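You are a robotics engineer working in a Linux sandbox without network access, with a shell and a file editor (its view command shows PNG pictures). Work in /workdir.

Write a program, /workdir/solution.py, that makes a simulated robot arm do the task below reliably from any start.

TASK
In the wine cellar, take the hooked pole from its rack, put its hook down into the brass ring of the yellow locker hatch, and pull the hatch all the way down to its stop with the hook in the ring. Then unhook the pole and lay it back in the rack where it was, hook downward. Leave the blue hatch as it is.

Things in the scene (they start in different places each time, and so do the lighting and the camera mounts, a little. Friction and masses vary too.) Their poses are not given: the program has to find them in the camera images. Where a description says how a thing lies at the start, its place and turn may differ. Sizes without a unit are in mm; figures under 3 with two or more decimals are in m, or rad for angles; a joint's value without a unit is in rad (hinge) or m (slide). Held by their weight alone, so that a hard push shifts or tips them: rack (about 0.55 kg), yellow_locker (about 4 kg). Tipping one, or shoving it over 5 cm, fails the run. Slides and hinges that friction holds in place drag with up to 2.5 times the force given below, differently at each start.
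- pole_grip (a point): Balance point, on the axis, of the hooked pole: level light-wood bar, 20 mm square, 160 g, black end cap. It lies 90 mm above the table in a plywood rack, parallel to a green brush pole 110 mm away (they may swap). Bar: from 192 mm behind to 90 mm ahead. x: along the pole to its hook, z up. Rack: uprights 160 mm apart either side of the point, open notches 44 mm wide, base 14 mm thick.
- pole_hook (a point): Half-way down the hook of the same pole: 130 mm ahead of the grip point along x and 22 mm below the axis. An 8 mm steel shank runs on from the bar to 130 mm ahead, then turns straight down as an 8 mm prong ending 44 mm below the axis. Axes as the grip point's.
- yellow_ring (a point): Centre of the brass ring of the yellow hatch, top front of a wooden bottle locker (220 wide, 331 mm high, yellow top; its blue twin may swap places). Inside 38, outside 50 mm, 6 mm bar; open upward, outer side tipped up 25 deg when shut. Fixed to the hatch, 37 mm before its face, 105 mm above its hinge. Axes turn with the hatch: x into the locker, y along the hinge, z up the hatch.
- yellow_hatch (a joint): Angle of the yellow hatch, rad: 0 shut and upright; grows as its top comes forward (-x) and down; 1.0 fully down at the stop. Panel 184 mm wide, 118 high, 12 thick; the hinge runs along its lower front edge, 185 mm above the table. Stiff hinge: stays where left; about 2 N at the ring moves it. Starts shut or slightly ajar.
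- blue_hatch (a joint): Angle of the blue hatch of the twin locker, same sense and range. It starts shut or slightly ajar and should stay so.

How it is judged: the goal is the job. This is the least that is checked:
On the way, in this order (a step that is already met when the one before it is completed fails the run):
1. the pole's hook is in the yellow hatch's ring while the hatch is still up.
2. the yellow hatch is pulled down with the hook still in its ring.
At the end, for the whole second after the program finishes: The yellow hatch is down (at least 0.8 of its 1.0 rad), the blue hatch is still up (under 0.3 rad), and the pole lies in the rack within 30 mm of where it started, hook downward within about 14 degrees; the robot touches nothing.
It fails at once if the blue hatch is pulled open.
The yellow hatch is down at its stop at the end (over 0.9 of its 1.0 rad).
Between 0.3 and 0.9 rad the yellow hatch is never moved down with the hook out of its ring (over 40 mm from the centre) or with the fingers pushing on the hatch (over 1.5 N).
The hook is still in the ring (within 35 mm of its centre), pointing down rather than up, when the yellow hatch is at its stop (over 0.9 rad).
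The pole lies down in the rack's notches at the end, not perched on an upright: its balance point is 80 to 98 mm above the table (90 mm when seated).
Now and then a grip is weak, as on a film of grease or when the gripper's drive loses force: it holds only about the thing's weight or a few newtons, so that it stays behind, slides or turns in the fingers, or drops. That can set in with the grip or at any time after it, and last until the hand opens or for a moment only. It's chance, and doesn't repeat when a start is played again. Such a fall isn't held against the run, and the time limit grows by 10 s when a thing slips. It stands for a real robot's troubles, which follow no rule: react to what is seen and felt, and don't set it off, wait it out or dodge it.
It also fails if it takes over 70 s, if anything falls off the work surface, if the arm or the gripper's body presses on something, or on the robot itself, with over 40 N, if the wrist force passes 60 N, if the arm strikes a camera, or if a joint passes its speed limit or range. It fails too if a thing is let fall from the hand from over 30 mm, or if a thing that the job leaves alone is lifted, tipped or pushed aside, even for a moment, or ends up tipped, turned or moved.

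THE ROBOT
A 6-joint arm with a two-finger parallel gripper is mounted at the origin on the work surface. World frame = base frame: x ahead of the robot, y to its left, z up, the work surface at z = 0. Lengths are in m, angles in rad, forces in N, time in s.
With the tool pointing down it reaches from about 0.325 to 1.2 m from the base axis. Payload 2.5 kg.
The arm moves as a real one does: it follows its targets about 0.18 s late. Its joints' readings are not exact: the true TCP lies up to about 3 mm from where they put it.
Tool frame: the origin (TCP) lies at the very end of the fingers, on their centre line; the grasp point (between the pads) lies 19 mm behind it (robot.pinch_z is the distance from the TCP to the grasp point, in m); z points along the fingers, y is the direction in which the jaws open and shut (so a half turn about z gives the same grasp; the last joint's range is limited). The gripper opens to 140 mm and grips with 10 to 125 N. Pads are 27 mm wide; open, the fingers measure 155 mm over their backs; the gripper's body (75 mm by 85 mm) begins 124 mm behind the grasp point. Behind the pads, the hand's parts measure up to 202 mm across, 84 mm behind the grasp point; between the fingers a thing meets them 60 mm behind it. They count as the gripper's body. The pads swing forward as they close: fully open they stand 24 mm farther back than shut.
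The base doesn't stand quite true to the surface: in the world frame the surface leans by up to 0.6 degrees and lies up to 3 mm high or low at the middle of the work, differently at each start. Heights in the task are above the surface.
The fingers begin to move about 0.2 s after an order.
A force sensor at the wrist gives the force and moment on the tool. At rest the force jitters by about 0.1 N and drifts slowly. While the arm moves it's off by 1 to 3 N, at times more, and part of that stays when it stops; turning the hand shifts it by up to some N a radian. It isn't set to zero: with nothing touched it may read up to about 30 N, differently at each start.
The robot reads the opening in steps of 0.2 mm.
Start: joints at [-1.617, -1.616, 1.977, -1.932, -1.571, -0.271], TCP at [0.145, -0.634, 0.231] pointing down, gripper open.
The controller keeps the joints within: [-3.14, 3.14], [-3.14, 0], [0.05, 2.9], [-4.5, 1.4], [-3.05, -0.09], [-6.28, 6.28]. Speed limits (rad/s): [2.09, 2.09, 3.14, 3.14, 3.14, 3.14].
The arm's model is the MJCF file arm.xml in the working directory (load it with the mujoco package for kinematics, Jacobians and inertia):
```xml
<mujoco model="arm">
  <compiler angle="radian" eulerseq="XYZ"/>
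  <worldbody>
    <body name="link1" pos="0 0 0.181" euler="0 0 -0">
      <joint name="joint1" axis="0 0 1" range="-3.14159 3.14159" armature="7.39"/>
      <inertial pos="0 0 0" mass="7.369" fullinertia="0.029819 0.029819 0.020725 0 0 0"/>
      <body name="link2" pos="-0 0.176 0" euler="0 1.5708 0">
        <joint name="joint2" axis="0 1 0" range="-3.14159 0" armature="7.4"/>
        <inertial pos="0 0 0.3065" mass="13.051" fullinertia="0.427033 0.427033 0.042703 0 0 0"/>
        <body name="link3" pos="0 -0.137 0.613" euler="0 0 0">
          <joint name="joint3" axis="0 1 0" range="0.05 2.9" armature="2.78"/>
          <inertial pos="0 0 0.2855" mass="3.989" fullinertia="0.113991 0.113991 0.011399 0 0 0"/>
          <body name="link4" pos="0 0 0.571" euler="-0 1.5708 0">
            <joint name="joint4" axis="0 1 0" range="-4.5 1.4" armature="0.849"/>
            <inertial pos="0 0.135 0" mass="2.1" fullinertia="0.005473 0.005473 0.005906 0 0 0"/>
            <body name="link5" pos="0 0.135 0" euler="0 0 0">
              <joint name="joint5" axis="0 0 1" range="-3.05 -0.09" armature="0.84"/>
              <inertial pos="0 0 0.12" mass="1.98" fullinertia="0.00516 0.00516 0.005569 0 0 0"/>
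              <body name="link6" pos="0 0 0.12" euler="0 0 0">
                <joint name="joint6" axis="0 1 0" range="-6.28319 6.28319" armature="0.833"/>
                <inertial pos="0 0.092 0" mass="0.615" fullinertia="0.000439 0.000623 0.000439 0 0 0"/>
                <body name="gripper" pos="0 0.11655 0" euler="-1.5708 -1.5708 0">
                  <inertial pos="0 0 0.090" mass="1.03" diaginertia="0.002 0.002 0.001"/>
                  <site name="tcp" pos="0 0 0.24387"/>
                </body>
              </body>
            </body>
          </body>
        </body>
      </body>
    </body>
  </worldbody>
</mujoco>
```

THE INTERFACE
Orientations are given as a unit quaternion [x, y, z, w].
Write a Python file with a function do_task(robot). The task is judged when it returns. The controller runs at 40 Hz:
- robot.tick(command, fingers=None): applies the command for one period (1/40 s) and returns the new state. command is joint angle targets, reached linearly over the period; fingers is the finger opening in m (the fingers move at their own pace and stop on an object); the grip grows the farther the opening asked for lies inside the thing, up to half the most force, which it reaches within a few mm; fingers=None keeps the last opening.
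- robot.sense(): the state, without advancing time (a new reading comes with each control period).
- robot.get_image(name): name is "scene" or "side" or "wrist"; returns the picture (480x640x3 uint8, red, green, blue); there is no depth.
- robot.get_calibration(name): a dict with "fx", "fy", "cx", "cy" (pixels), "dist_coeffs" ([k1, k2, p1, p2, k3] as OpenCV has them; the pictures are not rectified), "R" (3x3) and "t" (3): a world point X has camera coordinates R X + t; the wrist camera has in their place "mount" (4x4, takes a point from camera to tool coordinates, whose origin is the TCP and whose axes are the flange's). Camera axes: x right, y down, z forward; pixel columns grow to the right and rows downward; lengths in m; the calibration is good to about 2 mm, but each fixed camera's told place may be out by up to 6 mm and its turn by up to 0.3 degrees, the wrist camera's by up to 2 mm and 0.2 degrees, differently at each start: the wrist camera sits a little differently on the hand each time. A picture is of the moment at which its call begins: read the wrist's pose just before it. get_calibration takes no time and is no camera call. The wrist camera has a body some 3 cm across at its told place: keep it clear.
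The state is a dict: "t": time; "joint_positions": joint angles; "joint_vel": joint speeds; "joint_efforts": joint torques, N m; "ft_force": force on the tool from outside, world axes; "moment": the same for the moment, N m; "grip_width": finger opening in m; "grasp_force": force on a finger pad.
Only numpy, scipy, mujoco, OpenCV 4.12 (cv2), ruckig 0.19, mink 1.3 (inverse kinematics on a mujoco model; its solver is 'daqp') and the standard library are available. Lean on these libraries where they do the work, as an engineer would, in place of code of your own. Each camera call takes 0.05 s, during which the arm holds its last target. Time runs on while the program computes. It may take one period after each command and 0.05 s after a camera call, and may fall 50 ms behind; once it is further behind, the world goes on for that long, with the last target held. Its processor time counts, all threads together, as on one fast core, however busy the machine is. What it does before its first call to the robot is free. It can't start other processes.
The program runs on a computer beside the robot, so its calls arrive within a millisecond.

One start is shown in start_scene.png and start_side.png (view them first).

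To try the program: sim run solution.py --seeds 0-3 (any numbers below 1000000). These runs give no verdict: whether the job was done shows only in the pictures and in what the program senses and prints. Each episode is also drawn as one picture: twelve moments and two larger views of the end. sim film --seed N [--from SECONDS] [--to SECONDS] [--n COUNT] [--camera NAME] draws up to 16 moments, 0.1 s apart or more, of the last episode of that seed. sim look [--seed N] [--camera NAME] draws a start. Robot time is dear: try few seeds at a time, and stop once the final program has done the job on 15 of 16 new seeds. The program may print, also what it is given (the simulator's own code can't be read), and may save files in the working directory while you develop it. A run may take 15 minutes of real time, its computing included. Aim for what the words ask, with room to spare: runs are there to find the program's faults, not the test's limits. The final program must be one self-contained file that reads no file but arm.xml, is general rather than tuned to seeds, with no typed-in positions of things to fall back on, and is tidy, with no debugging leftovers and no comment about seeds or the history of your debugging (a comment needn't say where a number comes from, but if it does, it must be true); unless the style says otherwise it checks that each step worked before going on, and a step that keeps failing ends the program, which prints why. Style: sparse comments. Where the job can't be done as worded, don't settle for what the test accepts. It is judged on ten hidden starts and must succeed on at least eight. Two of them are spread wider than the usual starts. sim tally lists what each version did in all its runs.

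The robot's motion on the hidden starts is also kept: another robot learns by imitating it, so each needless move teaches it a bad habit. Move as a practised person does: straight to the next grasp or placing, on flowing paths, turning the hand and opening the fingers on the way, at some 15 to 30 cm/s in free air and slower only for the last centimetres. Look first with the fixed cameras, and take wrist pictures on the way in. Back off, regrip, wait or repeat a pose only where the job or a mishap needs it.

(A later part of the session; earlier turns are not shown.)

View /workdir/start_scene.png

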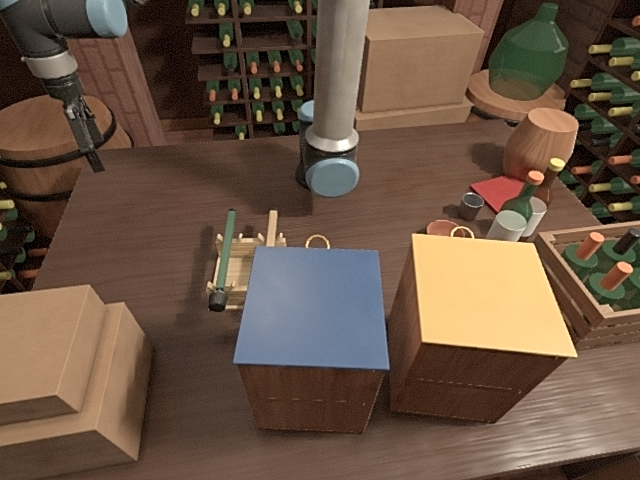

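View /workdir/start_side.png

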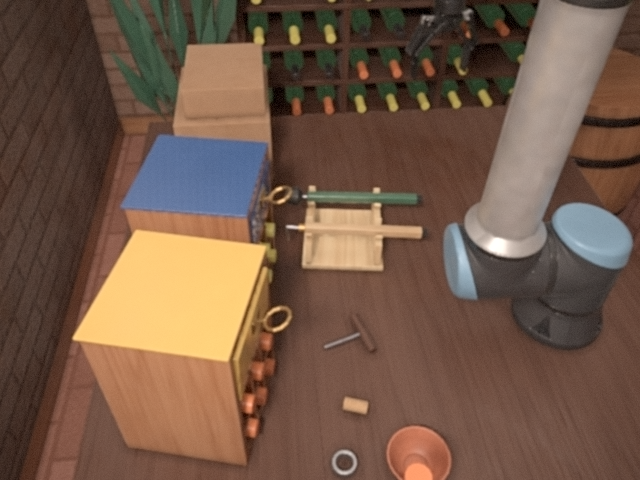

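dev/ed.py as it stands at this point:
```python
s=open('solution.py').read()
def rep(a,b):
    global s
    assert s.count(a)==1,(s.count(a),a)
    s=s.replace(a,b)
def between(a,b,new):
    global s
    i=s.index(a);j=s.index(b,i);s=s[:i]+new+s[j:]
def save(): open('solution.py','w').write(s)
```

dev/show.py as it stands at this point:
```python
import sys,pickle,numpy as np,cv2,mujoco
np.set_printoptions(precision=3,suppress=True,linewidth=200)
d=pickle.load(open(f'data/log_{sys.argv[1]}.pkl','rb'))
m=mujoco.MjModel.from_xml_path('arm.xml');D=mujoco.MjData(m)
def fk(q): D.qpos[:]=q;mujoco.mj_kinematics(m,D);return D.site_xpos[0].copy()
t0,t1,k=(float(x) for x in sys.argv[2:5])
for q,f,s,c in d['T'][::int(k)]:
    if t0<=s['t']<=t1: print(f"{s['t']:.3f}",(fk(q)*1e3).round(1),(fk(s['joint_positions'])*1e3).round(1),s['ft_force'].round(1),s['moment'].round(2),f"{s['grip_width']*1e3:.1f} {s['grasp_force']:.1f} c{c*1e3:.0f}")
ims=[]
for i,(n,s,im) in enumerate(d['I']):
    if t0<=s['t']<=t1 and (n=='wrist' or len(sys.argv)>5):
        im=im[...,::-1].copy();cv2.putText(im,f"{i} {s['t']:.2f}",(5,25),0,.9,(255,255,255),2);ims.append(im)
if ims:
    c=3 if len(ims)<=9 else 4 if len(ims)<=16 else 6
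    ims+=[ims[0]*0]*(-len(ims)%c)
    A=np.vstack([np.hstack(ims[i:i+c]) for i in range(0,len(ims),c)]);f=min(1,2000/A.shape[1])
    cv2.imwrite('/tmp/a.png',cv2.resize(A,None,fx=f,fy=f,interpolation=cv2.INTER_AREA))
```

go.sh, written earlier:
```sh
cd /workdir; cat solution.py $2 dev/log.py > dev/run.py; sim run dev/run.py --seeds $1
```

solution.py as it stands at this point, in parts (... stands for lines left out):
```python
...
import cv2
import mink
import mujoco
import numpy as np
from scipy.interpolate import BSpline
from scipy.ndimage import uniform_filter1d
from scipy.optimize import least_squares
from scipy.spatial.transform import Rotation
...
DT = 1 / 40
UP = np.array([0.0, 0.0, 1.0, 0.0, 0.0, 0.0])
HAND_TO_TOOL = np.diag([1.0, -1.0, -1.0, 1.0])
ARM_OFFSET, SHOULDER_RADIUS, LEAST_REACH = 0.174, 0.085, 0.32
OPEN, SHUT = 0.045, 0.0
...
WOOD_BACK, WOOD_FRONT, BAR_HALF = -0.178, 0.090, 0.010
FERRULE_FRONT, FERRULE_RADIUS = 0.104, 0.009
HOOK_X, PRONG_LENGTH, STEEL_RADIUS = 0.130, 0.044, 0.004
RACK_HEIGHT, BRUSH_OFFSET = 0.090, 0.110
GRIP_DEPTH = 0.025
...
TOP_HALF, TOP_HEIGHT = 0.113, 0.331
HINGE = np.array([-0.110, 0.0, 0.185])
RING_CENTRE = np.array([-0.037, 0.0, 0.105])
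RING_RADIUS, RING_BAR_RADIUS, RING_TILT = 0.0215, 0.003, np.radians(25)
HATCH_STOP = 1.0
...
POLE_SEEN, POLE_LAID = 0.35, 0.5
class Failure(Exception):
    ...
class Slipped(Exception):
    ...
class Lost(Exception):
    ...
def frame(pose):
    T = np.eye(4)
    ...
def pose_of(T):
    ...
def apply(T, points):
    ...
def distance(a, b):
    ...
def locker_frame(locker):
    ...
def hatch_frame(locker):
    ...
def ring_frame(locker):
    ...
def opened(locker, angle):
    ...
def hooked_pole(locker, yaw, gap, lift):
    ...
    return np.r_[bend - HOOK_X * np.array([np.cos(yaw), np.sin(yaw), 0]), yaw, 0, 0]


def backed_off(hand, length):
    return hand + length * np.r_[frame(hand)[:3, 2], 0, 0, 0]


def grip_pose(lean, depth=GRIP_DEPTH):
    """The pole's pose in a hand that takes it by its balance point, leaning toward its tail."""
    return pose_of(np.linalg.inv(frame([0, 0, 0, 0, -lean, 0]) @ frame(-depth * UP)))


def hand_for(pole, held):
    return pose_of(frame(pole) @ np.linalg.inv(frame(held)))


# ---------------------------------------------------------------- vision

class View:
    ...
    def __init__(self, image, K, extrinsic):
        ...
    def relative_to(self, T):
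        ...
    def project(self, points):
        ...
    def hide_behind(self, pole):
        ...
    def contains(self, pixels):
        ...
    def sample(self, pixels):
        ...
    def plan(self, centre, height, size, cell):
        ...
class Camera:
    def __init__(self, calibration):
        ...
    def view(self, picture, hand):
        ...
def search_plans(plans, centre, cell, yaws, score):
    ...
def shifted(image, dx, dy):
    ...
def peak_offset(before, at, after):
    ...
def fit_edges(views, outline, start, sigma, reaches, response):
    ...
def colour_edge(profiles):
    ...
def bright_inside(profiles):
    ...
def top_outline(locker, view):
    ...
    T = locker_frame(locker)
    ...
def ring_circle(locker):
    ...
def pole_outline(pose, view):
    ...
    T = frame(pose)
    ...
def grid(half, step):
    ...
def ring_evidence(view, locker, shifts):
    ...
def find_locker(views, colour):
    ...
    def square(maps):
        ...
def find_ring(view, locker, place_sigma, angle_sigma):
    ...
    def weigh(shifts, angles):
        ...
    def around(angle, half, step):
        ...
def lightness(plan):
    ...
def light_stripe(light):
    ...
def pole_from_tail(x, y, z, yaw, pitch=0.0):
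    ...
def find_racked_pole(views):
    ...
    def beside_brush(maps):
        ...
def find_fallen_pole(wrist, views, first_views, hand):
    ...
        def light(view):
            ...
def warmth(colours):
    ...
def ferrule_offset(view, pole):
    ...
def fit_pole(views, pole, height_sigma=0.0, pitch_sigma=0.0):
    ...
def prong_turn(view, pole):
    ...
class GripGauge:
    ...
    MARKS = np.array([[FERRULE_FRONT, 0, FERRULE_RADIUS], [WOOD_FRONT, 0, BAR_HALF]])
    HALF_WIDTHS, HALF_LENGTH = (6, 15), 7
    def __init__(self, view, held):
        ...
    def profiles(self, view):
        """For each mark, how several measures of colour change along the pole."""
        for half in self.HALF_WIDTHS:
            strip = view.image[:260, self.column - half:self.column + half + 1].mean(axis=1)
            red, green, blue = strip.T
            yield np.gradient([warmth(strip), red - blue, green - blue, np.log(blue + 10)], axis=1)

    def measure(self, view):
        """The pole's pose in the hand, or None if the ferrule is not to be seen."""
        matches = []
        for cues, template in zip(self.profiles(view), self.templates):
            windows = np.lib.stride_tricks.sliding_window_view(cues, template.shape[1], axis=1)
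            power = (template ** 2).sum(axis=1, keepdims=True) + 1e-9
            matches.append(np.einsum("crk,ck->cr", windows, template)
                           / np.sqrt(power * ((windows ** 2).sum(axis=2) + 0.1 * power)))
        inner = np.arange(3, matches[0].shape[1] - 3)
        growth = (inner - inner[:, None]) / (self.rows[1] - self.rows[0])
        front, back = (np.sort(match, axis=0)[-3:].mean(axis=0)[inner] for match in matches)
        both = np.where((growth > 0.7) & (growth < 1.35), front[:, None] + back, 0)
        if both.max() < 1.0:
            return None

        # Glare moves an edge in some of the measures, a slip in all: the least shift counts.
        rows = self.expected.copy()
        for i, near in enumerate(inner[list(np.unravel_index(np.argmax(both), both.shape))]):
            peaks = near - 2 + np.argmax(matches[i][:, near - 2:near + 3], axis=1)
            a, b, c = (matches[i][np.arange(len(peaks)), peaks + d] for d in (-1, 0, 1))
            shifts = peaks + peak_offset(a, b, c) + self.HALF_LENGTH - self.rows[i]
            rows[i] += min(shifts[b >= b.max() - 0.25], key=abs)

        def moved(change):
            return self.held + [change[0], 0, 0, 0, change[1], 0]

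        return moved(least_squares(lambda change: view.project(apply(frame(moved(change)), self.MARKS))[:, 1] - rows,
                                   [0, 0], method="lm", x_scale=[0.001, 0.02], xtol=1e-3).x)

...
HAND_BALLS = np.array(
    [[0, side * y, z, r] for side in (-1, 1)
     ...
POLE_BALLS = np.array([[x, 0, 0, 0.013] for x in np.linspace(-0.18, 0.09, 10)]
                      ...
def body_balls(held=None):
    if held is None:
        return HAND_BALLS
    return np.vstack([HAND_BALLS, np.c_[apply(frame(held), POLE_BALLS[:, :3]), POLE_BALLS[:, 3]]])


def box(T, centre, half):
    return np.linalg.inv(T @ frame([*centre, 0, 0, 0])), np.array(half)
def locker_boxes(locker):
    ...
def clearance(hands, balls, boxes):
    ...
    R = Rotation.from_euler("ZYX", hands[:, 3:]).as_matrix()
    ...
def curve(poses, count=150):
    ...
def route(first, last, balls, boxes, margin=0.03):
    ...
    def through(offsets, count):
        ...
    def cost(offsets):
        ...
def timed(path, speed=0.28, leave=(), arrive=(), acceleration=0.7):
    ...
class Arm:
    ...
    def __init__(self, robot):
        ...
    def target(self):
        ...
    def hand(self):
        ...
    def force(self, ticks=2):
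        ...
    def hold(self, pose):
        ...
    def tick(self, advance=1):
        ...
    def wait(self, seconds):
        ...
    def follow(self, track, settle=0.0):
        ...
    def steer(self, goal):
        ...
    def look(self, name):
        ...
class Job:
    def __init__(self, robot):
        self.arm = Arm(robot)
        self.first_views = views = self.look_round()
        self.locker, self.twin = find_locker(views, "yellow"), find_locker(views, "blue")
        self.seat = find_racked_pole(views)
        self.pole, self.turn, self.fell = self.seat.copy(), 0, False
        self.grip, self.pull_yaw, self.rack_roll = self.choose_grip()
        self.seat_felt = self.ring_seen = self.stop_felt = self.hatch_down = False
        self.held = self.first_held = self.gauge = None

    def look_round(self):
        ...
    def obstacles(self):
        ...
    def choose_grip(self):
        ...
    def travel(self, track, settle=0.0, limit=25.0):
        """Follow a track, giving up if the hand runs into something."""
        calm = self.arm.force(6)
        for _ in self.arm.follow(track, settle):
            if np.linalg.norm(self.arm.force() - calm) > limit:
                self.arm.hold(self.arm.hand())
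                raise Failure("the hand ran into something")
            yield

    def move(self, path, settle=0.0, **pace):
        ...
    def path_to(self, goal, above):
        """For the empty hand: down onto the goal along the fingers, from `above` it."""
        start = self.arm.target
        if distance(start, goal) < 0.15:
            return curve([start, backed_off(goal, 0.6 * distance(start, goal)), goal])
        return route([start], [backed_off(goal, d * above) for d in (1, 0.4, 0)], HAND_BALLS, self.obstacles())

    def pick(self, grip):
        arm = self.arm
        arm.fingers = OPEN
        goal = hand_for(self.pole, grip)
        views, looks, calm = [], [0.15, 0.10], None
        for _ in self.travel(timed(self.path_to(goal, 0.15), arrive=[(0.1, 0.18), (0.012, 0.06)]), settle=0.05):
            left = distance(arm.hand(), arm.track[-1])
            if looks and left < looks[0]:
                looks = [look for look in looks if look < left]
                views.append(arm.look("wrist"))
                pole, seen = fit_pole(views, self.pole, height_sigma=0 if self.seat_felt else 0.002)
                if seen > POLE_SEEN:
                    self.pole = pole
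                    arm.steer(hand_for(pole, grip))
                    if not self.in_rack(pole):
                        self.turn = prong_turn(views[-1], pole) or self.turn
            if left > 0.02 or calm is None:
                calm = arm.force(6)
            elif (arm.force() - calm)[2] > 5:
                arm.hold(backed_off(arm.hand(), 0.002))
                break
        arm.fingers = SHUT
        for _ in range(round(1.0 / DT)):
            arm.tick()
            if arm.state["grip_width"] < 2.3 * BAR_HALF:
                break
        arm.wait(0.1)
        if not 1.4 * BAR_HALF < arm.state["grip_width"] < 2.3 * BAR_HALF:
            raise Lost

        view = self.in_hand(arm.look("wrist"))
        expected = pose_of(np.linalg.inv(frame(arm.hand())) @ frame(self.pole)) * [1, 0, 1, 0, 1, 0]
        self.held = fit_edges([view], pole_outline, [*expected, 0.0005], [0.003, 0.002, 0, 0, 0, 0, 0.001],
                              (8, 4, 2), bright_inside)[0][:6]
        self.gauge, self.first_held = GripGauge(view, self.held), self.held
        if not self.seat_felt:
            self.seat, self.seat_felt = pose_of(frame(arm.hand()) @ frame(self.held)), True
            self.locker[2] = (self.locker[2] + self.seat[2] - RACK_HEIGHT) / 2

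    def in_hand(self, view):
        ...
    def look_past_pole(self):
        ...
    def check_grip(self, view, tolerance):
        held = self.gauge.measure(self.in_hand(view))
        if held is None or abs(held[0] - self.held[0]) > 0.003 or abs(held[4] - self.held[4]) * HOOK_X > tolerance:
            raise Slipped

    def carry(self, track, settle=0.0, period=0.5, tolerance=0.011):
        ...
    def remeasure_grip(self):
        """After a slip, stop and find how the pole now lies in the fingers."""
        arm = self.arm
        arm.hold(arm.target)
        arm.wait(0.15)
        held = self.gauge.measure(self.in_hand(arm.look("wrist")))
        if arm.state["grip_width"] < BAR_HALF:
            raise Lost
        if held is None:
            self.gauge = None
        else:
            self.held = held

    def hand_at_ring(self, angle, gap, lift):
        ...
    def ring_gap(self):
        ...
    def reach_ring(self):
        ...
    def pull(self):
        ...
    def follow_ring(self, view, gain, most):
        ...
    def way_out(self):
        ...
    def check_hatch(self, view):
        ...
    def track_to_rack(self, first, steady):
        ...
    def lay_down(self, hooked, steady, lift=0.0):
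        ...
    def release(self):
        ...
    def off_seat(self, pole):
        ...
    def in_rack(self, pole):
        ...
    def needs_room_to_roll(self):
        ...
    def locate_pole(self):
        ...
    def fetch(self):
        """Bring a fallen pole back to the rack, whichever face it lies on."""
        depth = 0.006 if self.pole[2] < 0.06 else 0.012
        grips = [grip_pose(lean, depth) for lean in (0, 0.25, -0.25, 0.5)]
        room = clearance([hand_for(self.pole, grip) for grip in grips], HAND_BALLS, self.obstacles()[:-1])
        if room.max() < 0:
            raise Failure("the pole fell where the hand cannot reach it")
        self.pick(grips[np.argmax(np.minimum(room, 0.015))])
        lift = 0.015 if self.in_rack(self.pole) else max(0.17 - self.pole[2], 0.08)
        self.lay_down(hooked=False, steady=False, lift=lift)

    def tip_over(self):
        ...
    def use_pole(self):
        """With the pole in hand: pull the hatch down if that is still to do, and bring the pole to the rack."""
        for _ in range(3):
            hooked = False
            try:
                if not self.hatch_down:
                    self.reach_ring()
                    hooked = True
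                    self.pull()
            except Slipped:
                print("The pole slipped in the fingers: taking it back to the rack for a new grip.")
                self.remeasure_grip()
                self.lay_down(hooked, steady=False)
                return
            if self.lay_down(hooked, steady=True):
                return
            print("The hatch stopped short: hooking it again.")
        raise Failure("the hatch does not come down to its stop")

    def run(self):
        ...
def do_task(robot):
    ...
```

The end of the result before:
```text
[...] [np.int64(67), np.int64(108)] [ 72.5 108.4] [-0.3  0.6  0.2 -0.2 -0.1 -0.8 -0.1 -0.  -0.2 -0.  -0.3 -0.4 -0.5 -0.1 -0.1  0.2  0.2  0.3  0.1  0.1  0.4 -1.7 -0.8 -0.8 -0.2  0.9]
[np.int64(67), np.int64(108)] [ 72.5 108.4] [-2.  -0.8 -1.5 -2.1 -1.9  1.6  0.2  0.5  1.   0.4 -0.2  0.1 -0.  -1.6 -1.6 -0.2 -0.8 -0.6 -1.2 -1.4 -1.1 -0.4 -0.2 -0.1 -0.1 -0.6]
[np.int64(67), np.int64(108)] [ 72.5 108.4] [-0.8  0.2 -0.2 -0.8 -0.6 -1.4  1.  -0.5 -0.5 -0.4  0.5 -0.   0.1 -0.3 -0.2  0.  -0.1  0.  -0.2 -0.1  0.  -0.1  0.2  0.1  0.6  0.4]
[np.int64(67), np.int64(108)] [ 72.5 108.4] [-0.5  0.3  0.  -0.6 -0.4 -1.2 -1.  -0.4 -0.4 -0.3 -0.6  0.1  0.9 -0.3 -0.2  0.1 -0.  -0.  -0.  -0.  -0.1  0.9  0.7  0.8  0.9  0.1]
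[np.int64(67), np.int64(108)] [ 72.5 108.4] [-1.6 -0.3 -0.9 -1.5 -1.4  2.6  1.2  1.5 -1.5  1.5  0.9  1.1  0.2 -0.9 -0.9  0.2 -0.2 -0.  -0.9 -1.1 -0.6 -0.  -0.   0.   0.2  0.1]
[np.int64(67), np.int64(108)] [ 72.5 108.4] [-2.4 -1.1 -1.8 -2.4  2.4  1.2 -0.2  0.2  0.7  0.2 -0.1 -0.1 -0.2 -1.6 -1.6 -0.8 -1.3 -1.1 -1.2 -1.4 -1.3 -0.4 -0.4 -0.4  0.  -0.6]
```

```bash
cd /workdir; python - <<'E'
import sys; sys.path.insert(0,'dev')
import ed
from ed import rep,between
between('''            strip = view.image[:260, self.column''','''        def moved(change):''','''            strip = view.image[:260, self.column - half:self.column + half + 1]
            red, green, blue = strip.transpose(2, 0, 1)
            cues = [warmth(strip), red - blue, green - blue, np.log(blue + 10), np.log(green + 10)]
            yield np.gradient(np.mean(cues, axis=2), axis=1)

    def measure(self, view):
        """The pole's pose in the hand, or None if the ferrule is not to be seen."""
        matches = []
        for cues, template in zip(self.profiles(view), self.templates):
            windows = np.lib.stride_tricks.sliding_window_view(cues, template.shape[1], axis=1)
            power = (template ** 2).sum(axis=1, keepdims=True) + 1e-9
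            matches.append(np.einsum("crk,ck->cr", windows, template)
                           / np.sqrt(power * ((windows ** 2).sum(axis=2) + 0.1 * power)))
        home = np.array(self.rows) - self.HALF_LENGTH

        # Glare moves an edge in some of the measures, a slip in all of them.
        if all(np.any((match[:, k] > 0.6) & (match[:, k] > np.maximum(match[:, k - 2], match[:, k + 2])))
               for match, k in zip(matches, home)):
            return self.held

        matches = [np.sort(match, axis=0)[-3:].mean(axis=0) for match in matches]
        inner = np.arange(1, len(matches[0]) - 1)
        growth = (inner - inner[:, None]) / (home[1] - home[0])
        both = np.where((growth > 0.7) & (growth < 1.35), matches[0][inner, None] + matches[1][inner], 0)
        if both.max() < 1.0:
            return None
        peaks = inner[list(np.unravel_index(np.argmax(both), both.shape))]
        rows = self.expected + [k + peak_offset(*match[k - 1:k + 2]) for match, k in zip(matches, peaks)] - home

''')
ed.save()
E
python /tmp/g4.py
```

```text
21054c 24 [0. 0.] | [ 0.  15.8] [-23.2 -15.3] [-55.9 -42.2] [5.  5.2] [-15.1 -14.3] 0.4ms
25225f 4 [0. 0.] | [15.2 16.5] [-16.2 -15.8] [-43.5 -40.8] [5. 5.] [-15.1 -15. ] 0.6ms
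42e124 4 [ 6.1 34. ] | [15.8 43.2] [-15.4  17.9] [-41.8   0.9] [4.8 5. ] [-17.1 -15.1] 1.6ms
42e3a7 31 [0. 0.] | [14.1 17. ] [-15.9 -12.4] [-43.6 -37.1] [5.  5.2] [-15.  -14.8] 0.4ms
4bbb81 35 [0. 0.] | [13.5 17.7] [-19.7 -14.8] [-49.7 -42.1] [4.9 5.1] [-15.2 -14.8] 0.4ms
86249a 26 [0. 0.] | [13.  16.5] [-19.5 -14.9] [-48.5 -41.2] [5.  5.1] [-15.1 -14.6] 0.4ms
8f7ec0 24 [0. 0.] | [15.1 16.8] [-17.  -14.2] [-44. -40.] [5.  5.1] [-15.2 -14.9] 0.4ms
be6b25 20 [23.4 86.1] | [-86.   16.1] [-85.1  51.2] [-81.8  42.8] [ 5.  27.7] [-15.5   9. ] 1.4ms
d404d8 27 [0. 0.] | [13.8 16.8] [-15.8 -12. ] [-41.3 -35.9] [5.  5.1] [-15.1 -14.8] 0.5ms
d4ab72 30 [0. 0.] | [13.8 15.7] [-16.  -13.8] [-41.3 -38.6] [5.  5.1] [-15.1 -14.8] 0.6ms
d52b83 13 [0. 0.] | [15.8 17.6] [-15.7 -13. ] [-42.1 -37.8] [5.  5.1] [-15.2 -15. ] 0.5ms
e6d169 16 [0. 0.] | [14.4 24.8] [-14.3  -2.7] [-41. -25.] [5.  5.2] [-15.6 -14.9] 0.4ms
ebb906 15 [0. 0.] | [11.7 15.3] [-15.2   0. ] [-40.1 -35.6] [5.  5.1] [-15.1 -14.7] 0.6ms
```

```bash
cd /workdir; python - <<'E'
import sys; sys.path.insert(0,'dev')
import ed
from ed import rep,between
rep('''        if held is None or abs(held[0] - self.held[0]) > 0.003 or abs(held[4] - self.held[4]) * HOOK_X > tolerance:
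            raise Slipped
''','''        if held is None:
            raise Slipped
        # An alarm that comes back with each new grip is more likely glare than a slip.
        change = np.abs(held - self.held) / max(self.regrips, 1)
        if change[0] > 0.003 or change[4] * HOOK_X > tolerance:
            raise Slipped
''')
rep('''        self.held = self.first_held = self.gauge = None
''','''        self.held = self.first_held = self.gauge = None
        self.regrips = 0
''')
rep('''for a new grip.")
''','''for a new grip.")
                self.regrips += 1
''')
ed.save()
E
python - <<'E'
import pickle,numpy as np
for h in ('ebb906','e6d169','d4ab72','4bbb81'):
    d=pickle.load(open(f'/workdir/data/log_{h}.pkl','rb')); S=[x[2] for x in d['T']]
    F=np.array([s['ft_force'] for s in S]); t=np.array([s['t'] for s in S])
    from scipy.ndimage import median_filter
    D=F-median_filter(F,(121,1)); n=np.linalg.norm(D,axis=1)
    print(h,[(round(t[i],2),D[i].round(0).tolist(),round(S[i]['grip_width'],3)) for i in range(1,len(n)-1) if n[i]>8 and n[i]==n[max(0,i-15):i+15].max()])
E
python dev/show.py e6d169 2.9 4.1 1
```

```text
ebb906 [(np.float64(3.52), [-8.0, 11.0, 25.0], 0.018), (np.float64(10.97), [-4.0, 7.0, 23.0], 0.017), (np.float64(13.42), [-8.0, 11.0, 24.0], 0.018)]
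e6d169 [(np.float64(3.48), [-1.0, 3.0, 14.0], 0.018), (np.float64(10.93), [-4.0, 5.0, 21.0], 0.018), (np.float64(13.38), [-2.0, 3.0, 14.0], 0.018)]
d4ab72 [(np.float64(3.62), [-2.0, 3.0, 13.0], 0.018), (np.float64(10.67), [-3.0, -0.0, 9.0], 0.018)]
4bbb81 [(np.float64(3.45), [-5.0, 7.0, 13.0], 0.018), (np.float64(8.02), [-14.0, 4.0, 8.0], 0.018)]
2.908 [ 376.  -276.2   72. ] [ 376.2 -275.9   88. ] [ 4.  -5.5 -1.1] [-0.04 -0.03 -0.02] 44.9 0.0 c0
2.933 [ 376.  -276.2   70.6] [ 376.2 -276.    85.5] [ 3.8 -4.8 -1.3] [-0.03 -0.03 -0.02] 44.9 0.0 c0
2.958 [ 376.  -276.2   69.4] [ 376.2 -276.1   83.2] [ 3.5 -5.  -1.1] [-0.05 -0.04 -0.  ] 44.9 0.0 c1
2.983 [ 376.  -276.2   68.3] [ 376.2 -276.1   80.9] [ 3.9 -5.2 -1.5] [-0.04 -0.04 -0.02] 44.9 0.0 c0
3.008 [ 376.  -276.2   67.4] [ 376.1 -276.1   78.9] [ 3.8 -5.1 -1.4] [-0.04 -0.03 -0.02] 44.9 0.0 c0
3.033 [ 376.  -276.2   66.9] [ 376.1 -276.1   77. ] [ 4.  -5.4 -1.2] [-0.04 -0.04 -0.02] 44.9 0.0 c0
3.058 [ 376.  -276.2   66.5] [ 376.1 -276.1   75.3] [ 4.5 -5.1 -0.8] [-0.04 -0.04 -0.04] 44.9 0.0 c0
3.083 [ 376.  -276.2   66.2] [ 376.  -276.1   73.8] [ 4.9 -5.1 -0.9] [-0.04 -0.03 -0.04] 44.9 0.0 c2
3.108 [ 376.  -276.2   66.1] [ 376.  -276.1   72.5] [ 4.4 -4.9 -1. ] [-0.04 -0.03 -0.04] 44.9 0.0 c0
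3.133 [ 376.  -276.2   66.1] [ 376.  -276.1   71.3] [ 4.4 -5.1 -0.7] [-0.04 -0.03 -0.04] 44.9 0.0 c0
3.158 [ 376.  -276.2   66.1] [ 376.  -276.1   70.3] [ 4.3 -5.4 -0.6] [-0.03 -0.04 -0.04] 44.9 0.0 c0
3.183 [ 376.  -276.2   66.1] [ 376.  -276.1   69.5] [ 4.2 -5.  -0.6] [-0.03 -0.03 -0.04] 44.9 0.0 c1
3.208 [ 376.  -276.2   66.1] [ 376.  -276.1   68.9] [ 3.9 -4.9 -0.4] [-0.03 -0.02 -0.03] 44.9 0.0 c0
3.233 [ 376.  -276.2   66.1] [ 376.  -276.1   68.3] [ 3.8 -5.  -0.4] [-0.03 -0.03 -0.03] 44.9 0.0 c0
3.258 [ 376.  -276.2   66.1] [ 376.  -276.1   67.9] [ 4.1 -5.  -0.4] [-0.03 -0.03 -0.04] 44.9 0.0 c0
3.283 [ 376.  -276.2   66.1] [ 376.  -276.1   67.5] [ 4.  -5.1 -0.2] [-0.02 -0.03 -0.04] 44.9 0.0 c0
3.308 [ 376.  -276.2   66.1] [ 376.  -276.1   67.2] [ 4.  -5.2 -0.2] [-0.03 -0.03 -0.03] 44.9 0.0 c0
3.333 [ 376.  -276.2   66.1] [ 376.  -276.2   67. ] [ 4.  -5.2 -0.3] [-0.03 -0.03 -0.03] 44.9 0.0 c0
3.358 [ 376.  -276.2   66.1] [ 376.  -276.2   66.8] [ 4.2 -5.1 -0.2] [-0.01 -0.03 -0.04] 44.9 0.0 c0
3.383 [ 376.  -276.2   66.1] [ 376.  -276.2   66.7] [ 4.3 -5.2 -0.2] [-0.03 -0.03 -0.04] 41.0 0.0 c0
3.408 [ 376.  -276.2   66.1] [ 376.  -276.2   66.6] [ 4.3 -5.2 -0.2] [-0.02 -0.03 -0.04] 35.0 0.0 c0
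3.433 [ 376.  -276.2   66.1] [ 376.  -276.2   66.5] [ 4.3 -5.4 -0.2] [-0.02 -0.04 -0.03] 28.8 0.0 c1
3.458 [ 376.  -276.2   66.1] [ 376.  -276.2   66.4] [ 4.3 -5.3 -0.3] [-0.03 -0.03 -0.03] 22.7 0.0 c1
3.483 [ 376.  -276.2   66.1] [ 376.1 -276.3   66.4] [ 2.8 -2.1 12.9] [0.89 0.7  0.15] 18.1 61.7 c0
3.508 [ 376.  -276.2   66.1] [ 376.2 -276.5   66.6] [ 3.3 -3.5  5.9] [ 0.54  0.32 -0.04] 18.1 61.5 c0
3.533 [ 376.  -276.2   66.1] [ 376.2 -276.5   66.6] [ 3.  -3.4  7.9] [ 0.56  0.41 -0.02] 18.1 61.7 c0
3.558 [ 376.  -276.2   66.1] [ 376.2 -276.5   66.6] [ 2.5 -2.9  8.6] [ 0.77  0.57 -0.02] 18.1 61.8 c1
3.633 [ 376.  -276.2   66.3] [ 376.2 -276.5   66.6] [ 2.5 -2.8  8.9] [ 0.78  0.58 -0.04] 18.1 61.8 c120
3.658 [ 376.  -276.2   66.5] [ 376.2 -276.5   66.6] [ 2.6 -2.9  8.7] [ 0.77  0.57 -0.03] 18.1 61.8 c0
3.683 [ 376.  -276.2   66.9] [ 376.2 -276.5   66.6] [ 2.9 -3.3  7.6] [ 0.62  0.47 -0.03] 18.1 61.7 c0
3.708 [ 376.  -276.2   67.6] [ 376.2 -276.5   66.6] [ 4.  -4.7  4.5] [ 0.17  0.12 -0.02] 18.1 61.5 c1
3.733 [ 376.  -276.2   68.7] [ 376.2 -276.5   66.7] [ 4.8 -5.9  0.2] [-0.23 -0.13 -0.03] 18.1 60.8 c1
3.758 [ 376.  -276.2   70.1] [ 376.1 -276.4   66.7] [ 4.2 -5.3 -2.2] [-0.06 -0.03 -0.03] 18.1 60.8 c0
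3.783 [ 376.  -276.2   71.7] [ 376.  -276.2   66.9] [ 4.1 -5.3 -2.8] [-0.02 -0.04 -0.03] 18.1 60.8 c0
3.808 [ 376.  -276.2   73.6] [ 376.  -276.1   67.2] [ 4.  -5.4 -3. ] [-0.02 -0.03 -0.03] 18.1 60.8 c1
3.833 [ 376.  -276.2   75.6] [ 375.9 -276.    67.8] [ 4.2 -5.2 -2.9] [-0.03 -0.03 -0.04] 18.1 60.8 c0
3.858 [ 376.  -276.2   77.6] [ 375.9 -276.    68.5] [ 4.  -5.5 -3.1] [-0.03 -0.03 -0.03] 18.1 60.8 c0
3.883 [ 376.  -276.2   79.8] [ 375.9 -276.    69.5] [ 3.8 -5.3 -3.3] [-0.04 -0.05 -0.04] 18.1 60.8 c0
3.908 [ 376.  -276.2   82.2] [ 375.9 -276.    70.6] [ 4.  -5.7 -2.9] [-0.04 -0.04 -0.03] 18.1 60.8 c0
3.933 [ 376.  -276.2   84.8] [ 375.9 -276.    72. ] [ 3.8 -5.7 -3.1] [-0.05 -0.04 -0.02] 18.1 60.8 c0
3.958 [ 376.  -276.2   87.9] [ 375.9 -276.    73.5] [ 3.7 -5.7 -3.3] [-0.04 -0.04 -0.03] 18.1 60.8 c0
3.983 [ 376.  -276.2   91.4] [ 375.9 -276.    75.2] [ 4.3 -5.4 -3.4] [-0.06 -0.05 -0.04] 18.1 60.8 c1
4.008 [ 376.  -276.2   95.3] [ 375.9 -276.    77.1] [ 4.1 -5.4 -3.6] [-0.05 -0.05 -0.03] 18.1 60.8 c0
4.033 [ 376.  -276.2   99.7] [ 375.9 -276.    79.2] [ 4.2 -5.1 -3.1] [-0.05 -0.05 -0.04] 18.1 60.8 c1
4.058 [ 376.  -276.2  104.4] [ 375.9 -276.    81.7] [ 3.9 -4.9 -3. ] [-0.03 -0.03 -0.04] 18.1 60.8 c0
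4.083 [ 376.  -276.2  109.2] [ 375.9 -276.    84.4] [ 4.  -4.7 -3. ] [-0.04 -0.05 -0.04] 18.1 60.8 c1
```

```bash
cd /workdir; python - <<'E'
import sys; sys.path.insert(0,'dev')
import ed
ed.rep('''        calm = self.arm.force(6)
        for _ in self.arm.follow''','''        calm = np.median(self.arm.forces[-80:], axis=0)
        for _ in self.arm.follow''')
ed.save()
E
sim run solution.py --seeds 210,212 2>&1 | cut -c1-200; echo "INJ={'42e124':(3.9,99,.0198),'25225f':(1.9,.4,.024)}" > dev/inj.py; bash dev/go.sh 0-1 dev/inj.py 2>&1 | cut -c1-200
```

```text
seed 210: ran (16.21 s, 0.21 s of it while the program computed)
  peaks (forces smoothed over 0.04 s; joint_speed as a share of its limit): {'wrist_N': 9.6, 'joint_speed': 0.32}
  printed:
    Done: the yellow hatch is down and the pole is back in its rack.
seed 212: ran (16.16 s, 0.16 s of it while the program computed)
  peaks (forces smoothed over 0.04 s; joint_speed as a share of its limit): {'wrist_N': 11.61, 'joint_speed': 0.36}
  printed:
    Done: the yellow hatch is down and the pole is back in its rack.
seed 210 drawn, picture: /workdir/pics/film_68_210.png
seed 212 drawn, picture: /workdir/pics/film_68_212.png
2 run
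seed 0: ran (27.17 s, 0.4 s of it while the program computed)
  peaks (forces smoothed over 0.04 s; joint_speed as a share of its limit): {'wrist_N': 11.01, 'joint_speed': 0.33}
  printed:
    The pole slipped in the fingers: taking it back to the rack for a new grip.
    Done: the yellow hatch is down and the pole is back in its rack.
    log 42e124
seed 1: stopped at 11.88 s: the force at the wrist passed 60 N (11.88 s, 0.38 s of it while the program computed)
  peaks (forces smoothed over 0.04 s; joint_speed as a share of its limit): {'wrist_N': 62.11, 'joint_speed': 0.25}
  printed:
    The pole slipped in the fingers: taking it back to the rack for a new grip.
    The pole is out of the fingers: looking for it.
    The pole is not in its place: fetching it.
seed 0 drawn, picture: /workdir/pics/film_70_0.png
seed 1 drawn, picture: /workdir/pics/film_70_1.png
2 run
```

View /workdir/pics/film_70_1.png

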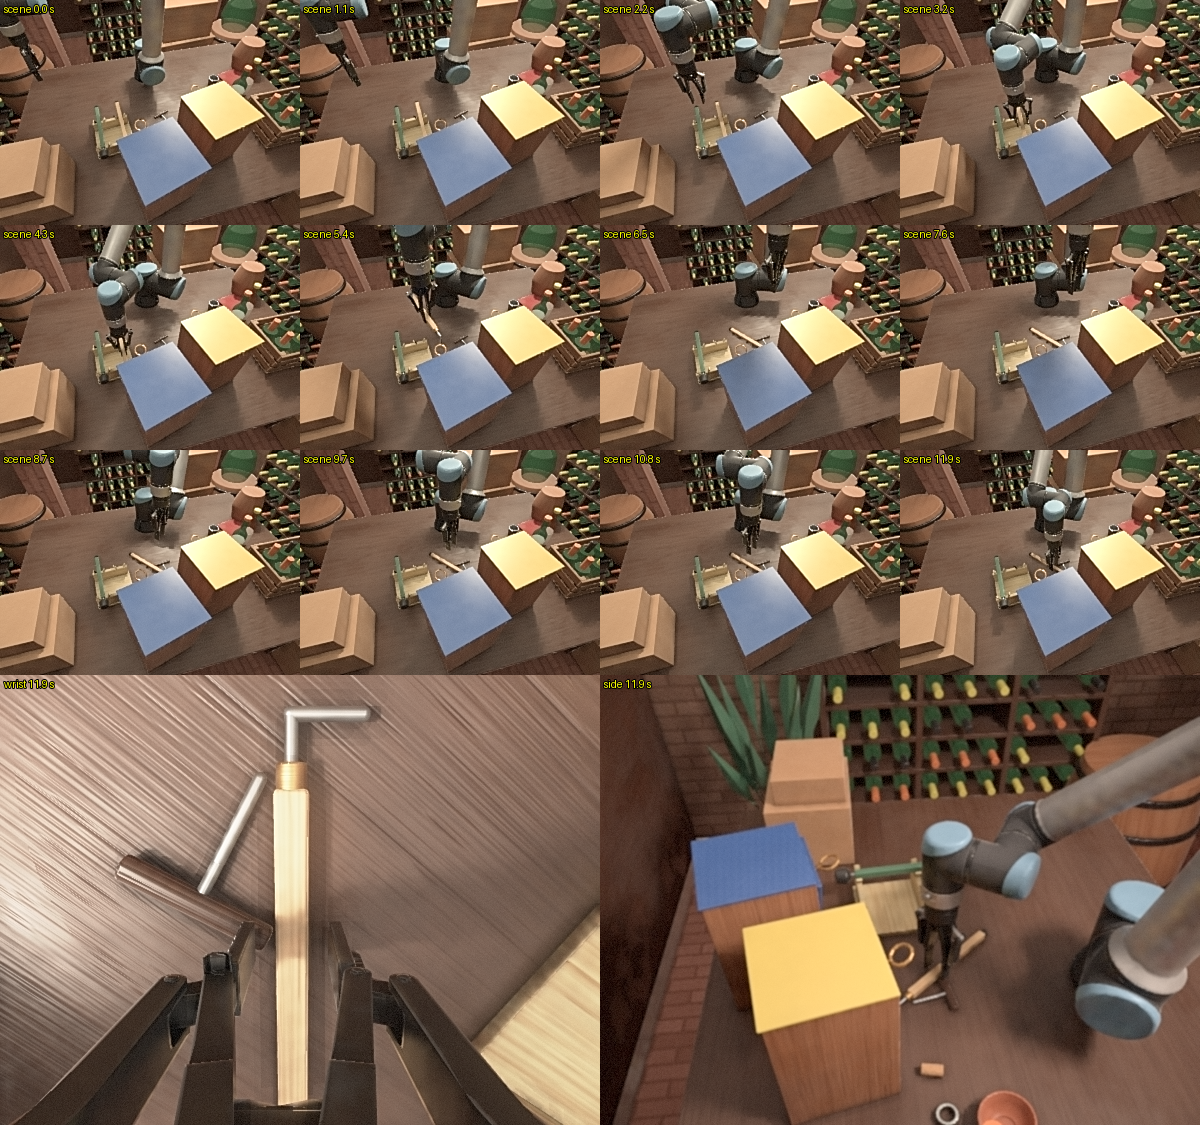

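```bash
cd /workdir; python - <<'E'
import sys; sys.path.insert(0,'dev')
import ed
from ed import rep,between
between('def grip_pose(','def hand_for','''def grip_pose(lean, depth=GRIP_DEPTH, ahead=0.0):
    """The pole's pose in a hand that takes it `ahead` of its balance point, leaning toward its tail."""
    return pose_of(np.linalg.inv(frame([ahead, 0, 0, 0, -lean, 0]) @ frame(-depth * UP)))


''')
rep('''    def pick(self, grip):
        arm = self.arm
''','''    def pick(self, grip):
        """Take hold of the pole; returns False instead if a finger comes down on something beside a fallen one."""
        arm = self.arm
''')
rep('''        for _ in self.travel(timed(self.path_to(goal, 0.15), arrive=[(0.1, 0.18), (0.012, 0.06)]), settle=0.05):
''','''        racked = self.in_rack(self.pole)
        slow = [(0.012, 0.06)] if racked else [(0.03, 0.015), (0.05, 0.06)]
        for _ in self.travel(timed(self.path_to(goal, 0.15), arrive=[(0.1, 0.18), *slow]), settle=0.05):
''')
rep('''                    if not self.in_rack(pole):
                        self.turn''','''                    if not racked:
                        self.turn''')
rep('''            if left > 0.02 or calm is None:''','''            if left > slow[0][0] + 0.008 or calm is None:''')
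rep('''                arm.hold(backed_off(arm.hand(), 0.002))
                break
''','''                arm.hold(backed_off(arm.hand(), 0.002))
                if left > 0.006 and not racked:
                    self.move(curve([arm.target, backed_off(arm.target, 0.04)]))
                    return False
                break
''')
rep('''            self.locker[2] = (self.locker[2] + self.seat[2] - RACK_HEIGHT) / 2
''','''            self.locker[2] = (self.locker[2] + self.seat[2] - RACK_HEIGHT) / 2
        return True
''')
between('''        grips = [grip_pose(lean, depth) for''','''        lift = 0.015 if''','''        for ahead in (0, 0.04, -0.02):
            grips = [grip_pose(lean, depth, ahead) for lean in (0, 0.25, -0.25, 0.5)]
            room = clearance([hand_for(self.pole, grip) for grip in grips], HAND_BALLS, self.obstacles()[:-1])
            if room.max() > 0 and self.pick(grips[np.argmax(np.minimum(room, 0.015))]):
                break
        else:
            raise Failure("the pole fell where the hand cannot take hold of it")
''')
ed.save()
E
grep -n "seat_felt\|def in_rack" solution.py; bash dev/go.sh 1 dev/inj.py 2>&1 | cut -c1-200
```

```text
664:        self.seat_felt = self.ring_seen = self.stop_felt = self.hatch_down = False
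725:                pole, seen = fit_pole(views, self.pole, height_sigma=0 if self.seat_felt else 0.002)
753:        if not self.seat_felt:
754:            self.seat, self.seat_felt = pose_of(frame(arm.hand()) @ frame(self.held)), True
940:    def in_rack(self, pole):
seed 1: ran (54.87 s, 0.47 s of it while the program computed)
  peaks (forces smoothed over 0.04 s; joint_speed as a share of its limit): {'wrist_N': 17.61, 'joint_speed': 0.28}
  printed:
    The pole slipped in the fingers: taking it back to the rack for a new grip.
    The pole is out of the fingers: looking for it.
    The pole is not in its place: fetching it.
    The pole's hook does not hang down: rolling it over.
    The pole's hook does not hang down: rolling it over.
    The pole's hook does not hang down: rolling it over.
    The pole's hook does not hang down: rolling it over.
    The pole's hook does not hang down: rolling it over.
    The pole's hook does not hang down: rolling it over.
    The pole's hook does not hang down: rolling it over.
    Stopped: the pole could not be kept in hand and put back.
    log 25225f
seed 1 drawn, picture: /workdir/pics/film_71_1.png
1 run
```

```bash
cd /workdir; python dev/show.py 25225f 18 60 400 >/dev/null
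```

View /tmp/a.png

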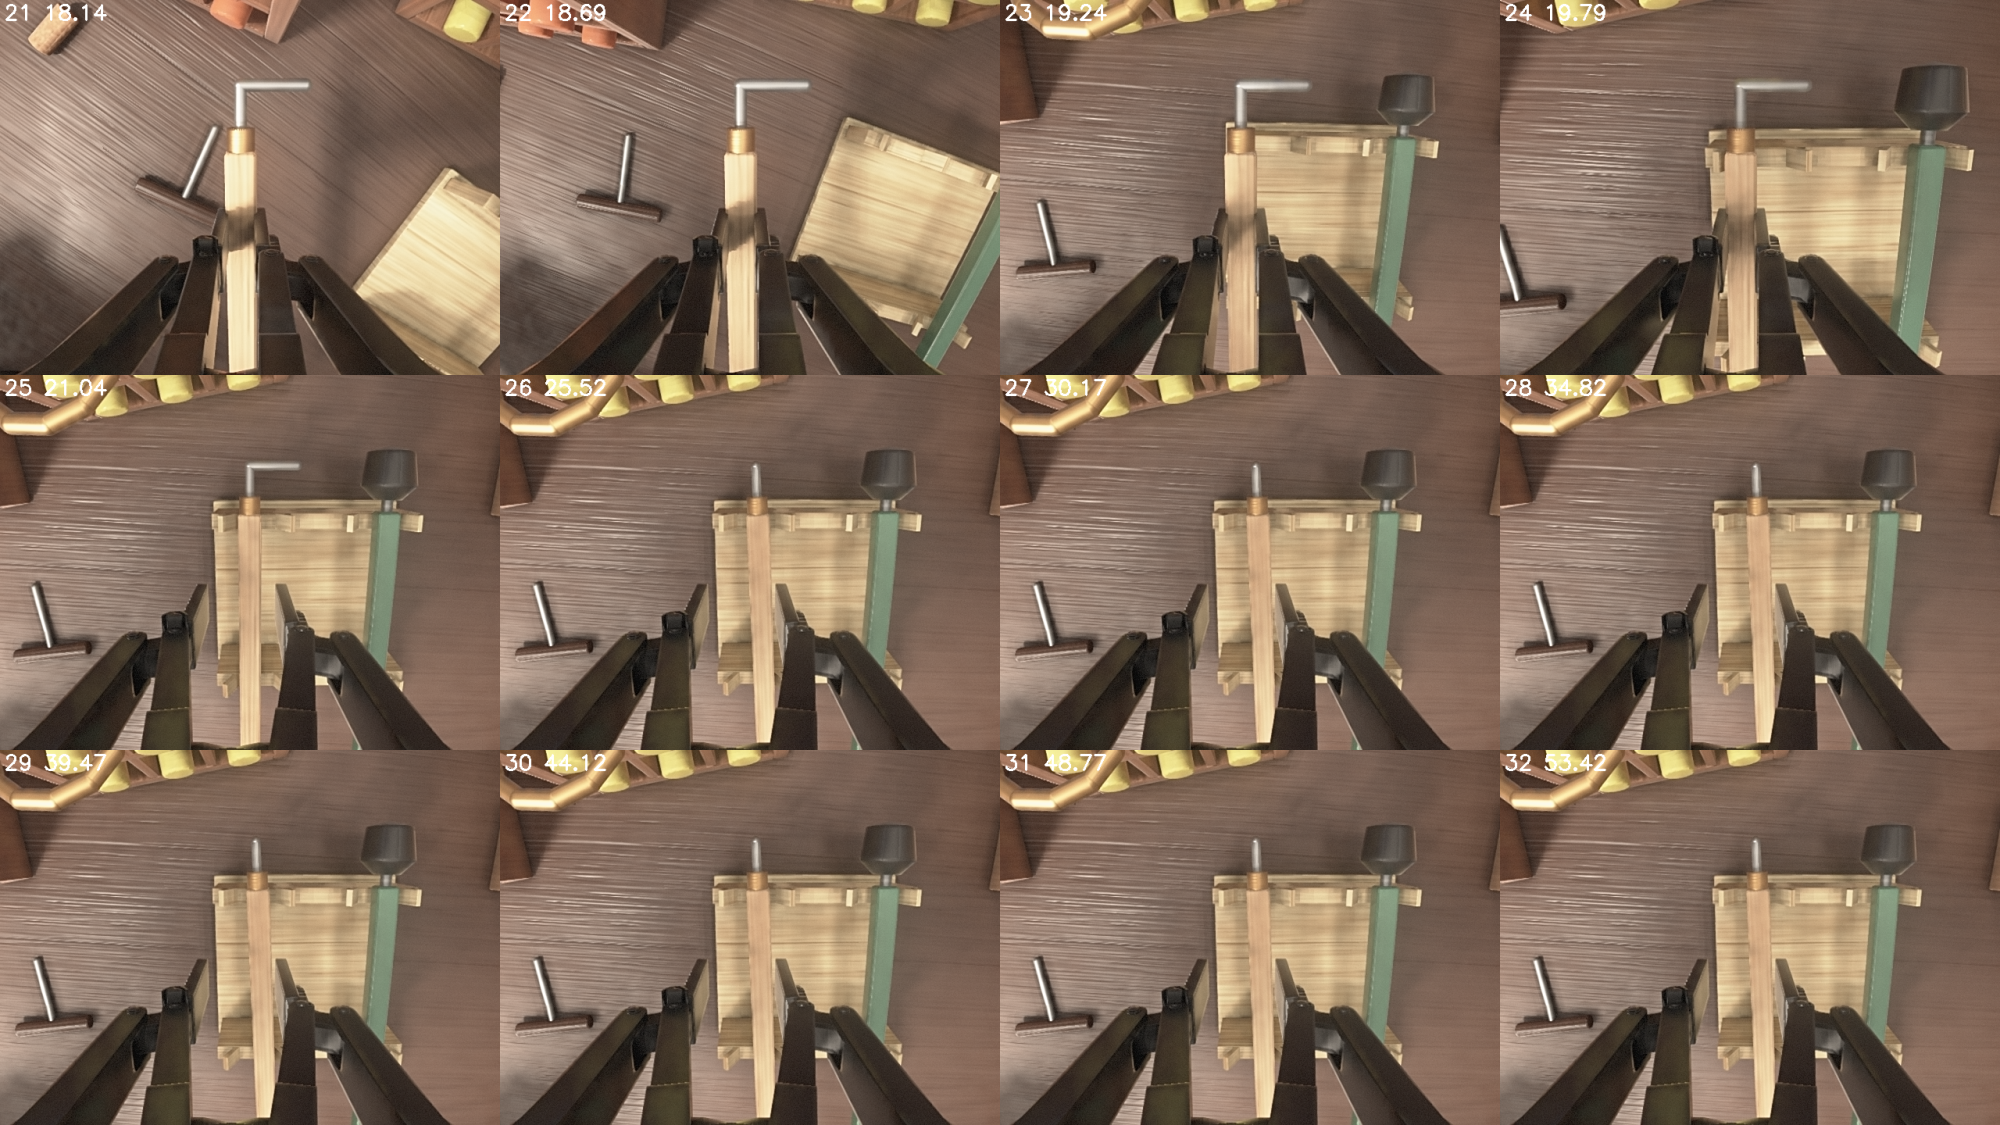

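```bash
cd /workdir; cat > /tmp/pt2.py <<'E'
import sys,pickle,numpy as np,mujoco,mink,cv2,glob
sys.path.insert(0,'/workdir'); import solution as S
from solution import *
m=mujoco.MjModel.from_xml_path('arm.xml'); C=mink.Configuration(m)
def hand(s):
    C.update(np.array(s['joint_positions'])); return S.pose_of(C.get_transform_frame_to_world('tcp','site').as_matrix()@S.HAND_TO_TOOL)
def sc(view,pole,bl,beyond):
    ex,ey,ez=np.eye(3); o=[]
    for turn in (0.5,-0.5,1,-1,1.5,-1.5,2):
        out=np.sin(turn*np.pi/2)*ey-np.cos(turn*np.pi/2)*ez
        across,nearest,play=(ey,.038,2) if turn==2 else (ex,.012 if turn%1==0 else .018,6)
        L=np.r_[np.linspace(nearest,PRONG_LENGTH-.001,12),np.linspace(.058,.07,4)]
        pts=(HOOK_X+.001)*ex+L[:,None,None]*out+.001*np.arange(-play-7,play+8)[:,None]*across
        p=view.sample(view.project(apply(frame(pole),pts)))
        st=cv2.blur(p[...,2]-.6*p[...,0],(bl,1)); r=st[:,7:-7]-np.maximum(st[:,:-14],st[:,14:])
        o.append((np.percentile(r[:12],10,axis=0)-beyond*np.maximum(r[12:].mean(0),0)).max())
    return np.round(o).astype(int)
for h in '25225f 86249a d52b83 e6d169 ebb906 21054c'.split():
    d=pickle.load(open(f'data/log_{h}.pkl','rb')); cams={n:S.Camera(c) for n,c in d['cal'].items()}
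    V=[(n,s,cams[n].view(im,hand(s))) for n,s,im in d['I']]
    seat=S.find_racked_pole([V[0][2],V[1][2]]); seat=S.fit_pole([V[2][2],V[3][2]],S.fit_pole([V[2][2]],seat,.002)[0],.002)[0]; print(h)
    for n,s,v in V[3:]:
        if n=='wrist' and s['grip_width']>.035 and S.distance(hand(s),seat)<.15:
            p,seen=S.fit_pole([v],seat)
            if seen>.4: print('%.2f %.2f'%(s['t'],seen),sc(v,p,3,0),sc(v,p,5,0),sc(v,p,5,1))
E
python /tmp/pt2.py
```

```text
25225f
2.91 0.86 [0 0 0 0 0 0 0] [ 0  0 -1  0  0  0 -1] [ 0  0 -1  0  0  0 -1]
21.04 0.63 [ 0 45  0 41  0 41  0] [ 0 39  0 36  0 36 -2] [ 0 11  0 36 -1 36 -2]
25.52 0.71 [-1  0 -1  0  0  0 23] [ 0  0  0  0  0  0 18] [ 0 -1 -1  0 -1  0 12]
30.17 0.73 [-1  0 -1  0  0  0 21] [ 0  0  0  0  0  0 16] [ 0 -1  0  0 -1  0 10]
34.82 0.74 [-1  0  0  0 -1  0 21] [ 0  0  0  0  0  0 16] [ 0 -1 -1  0 -1  0 11]
39.47 0.73 [-1  0 -1  0  0  0 21] [ 0  0 -1  0  0  0 16] [ 0 -1 -1  0  0  0 10]
44.12 0.74 [-1  0 -1  0  0  0 22] [ 0  0  0  0  0  0 16] [ 0  0 -1  0 -1  0 10]
48.77 0.71 [-1  1 -1  0  0  0 24] [ 0  0  0  0  0  0 18] [ 0  0 -1  0 -1  0 11]
53.42 0.74 [-1  0 -1  0  0  0 21] [ 0  0  0  0  0  0 16] [ 0  0 -1  0  0  0 10]
86249a
2.25 0.79 [ 0  0 -1 -1  0 -2  0] [ 0  0 -1 -1  0 -1  0] [ 0  0 -1 -1  0 -1  0]
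23.95 0.66 [ 0  0  0  0 -1 -1 55] [ 0  0  0  0 -1 -1 41] [ 0  0  0  0 -1 -1 35]
28.70 0.91 [-2 -1 12 -1 16  0 -2] [-6 -1 10 -1 14  0 -2] [-6 -1 10 -1 14  0 -2]
33.40 0.95 [ 8 -1 -1 -1 -1 -1  0] [ 7 -1 -1 -1 -2 -1 -1] [ 7 -1 -1 -1 -2 -1 -1]
38.10 0.71 [ 0 -1 -1 -1 -1 -1  0] [-1 -1 -1 -1 -1 -1  0] [-1 -1 -2 -1 -1 -1  0]
d52b83
2.93 0.69 [-3  0 -4 -2 -2 -2 -1] [-3 -1 -2 -1 -1 -1 -1] [-3 -1 -3 -1 -1 -2 -1]
19.32 0.89 [-4 30 -3 35 -3 30 -3] [-2 27 -3 29 -2 25 -6] [-2 27 -3 29 -2 25 -6]
23.85 0.72 [-3 -1 -3 -2  0 -2  0] [-2  0 -3 -2  0 -2  0] [-3  0 -3 -2  0 -2  0]
23.95 0.79 [-2 -1 -3 -2  1 -2  0] [-2 -1 -4 -2  2 -2  1] [-3 -1 -4 -2  2 -2  0]
24.27 0.77 [-2 -1 -4 -2  0 -2  0] [-1 -1 -3 -2  1 -1  0] [-2 -1 -3 -2  1 -1  0]
35.03 0.67 [-4  0 -3 -2 -2 -2  0] [-3  0 -2 -1 -1 -2  0] [-3  0 -3 -1 -1 -2  0]
e6d169
2.46 0.69 [ 2 -1 -2 -2 -3  0 -4] [ 0 -1 -1 -2 -2 -1 -4] [-1 -1 -1 -2 -2 -1 -4]
12.06 0.69 [ 1 -2 -2 -1 -2  1  3] [ 0 -1 -1 -1 -1 -1  2] [-1 -1 -1 -1 -1 -1  2]
12.16 0.61 [ 1 -1 -2 -2 -2  0  2] [ 0 -1 -1 -2 -1 -1  2] [-1 -1 -1 -2 -1 -1  2]
ebb906
2.47 0.86 [ 0 -1  0 -1  0  0 -1] [ 0 -1  0 -1  0  0 -1] [ 0 -1  0 -1  0  0 -1]
12.09 0.86 [ 0 -1  0  0  0  0 -1] [ 0 -1  0 -1  0  0 -1] [ 0 -1  0 -1  0  0 -1]
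12.19 0.86 [ 0 -1  0  0  0  0 -1] [ 0 -1  0 -1  0  0 -1] [ 0 -1  0 -1  0  0 -1]
21054c
3.28 0.84 [-2 -1 -3 -3 -3 -1  0] [-2 -1 -2 -2 -1 -1  0] [-2 -2 -2 -2 -1 -1  0]
13.88 0.79 [-3 -2 -3 -2 -3 -2  1] [-3 -1 -2 -2 -2 -1  1] [-3 -1 -2 -2 -2 -1  1]
```

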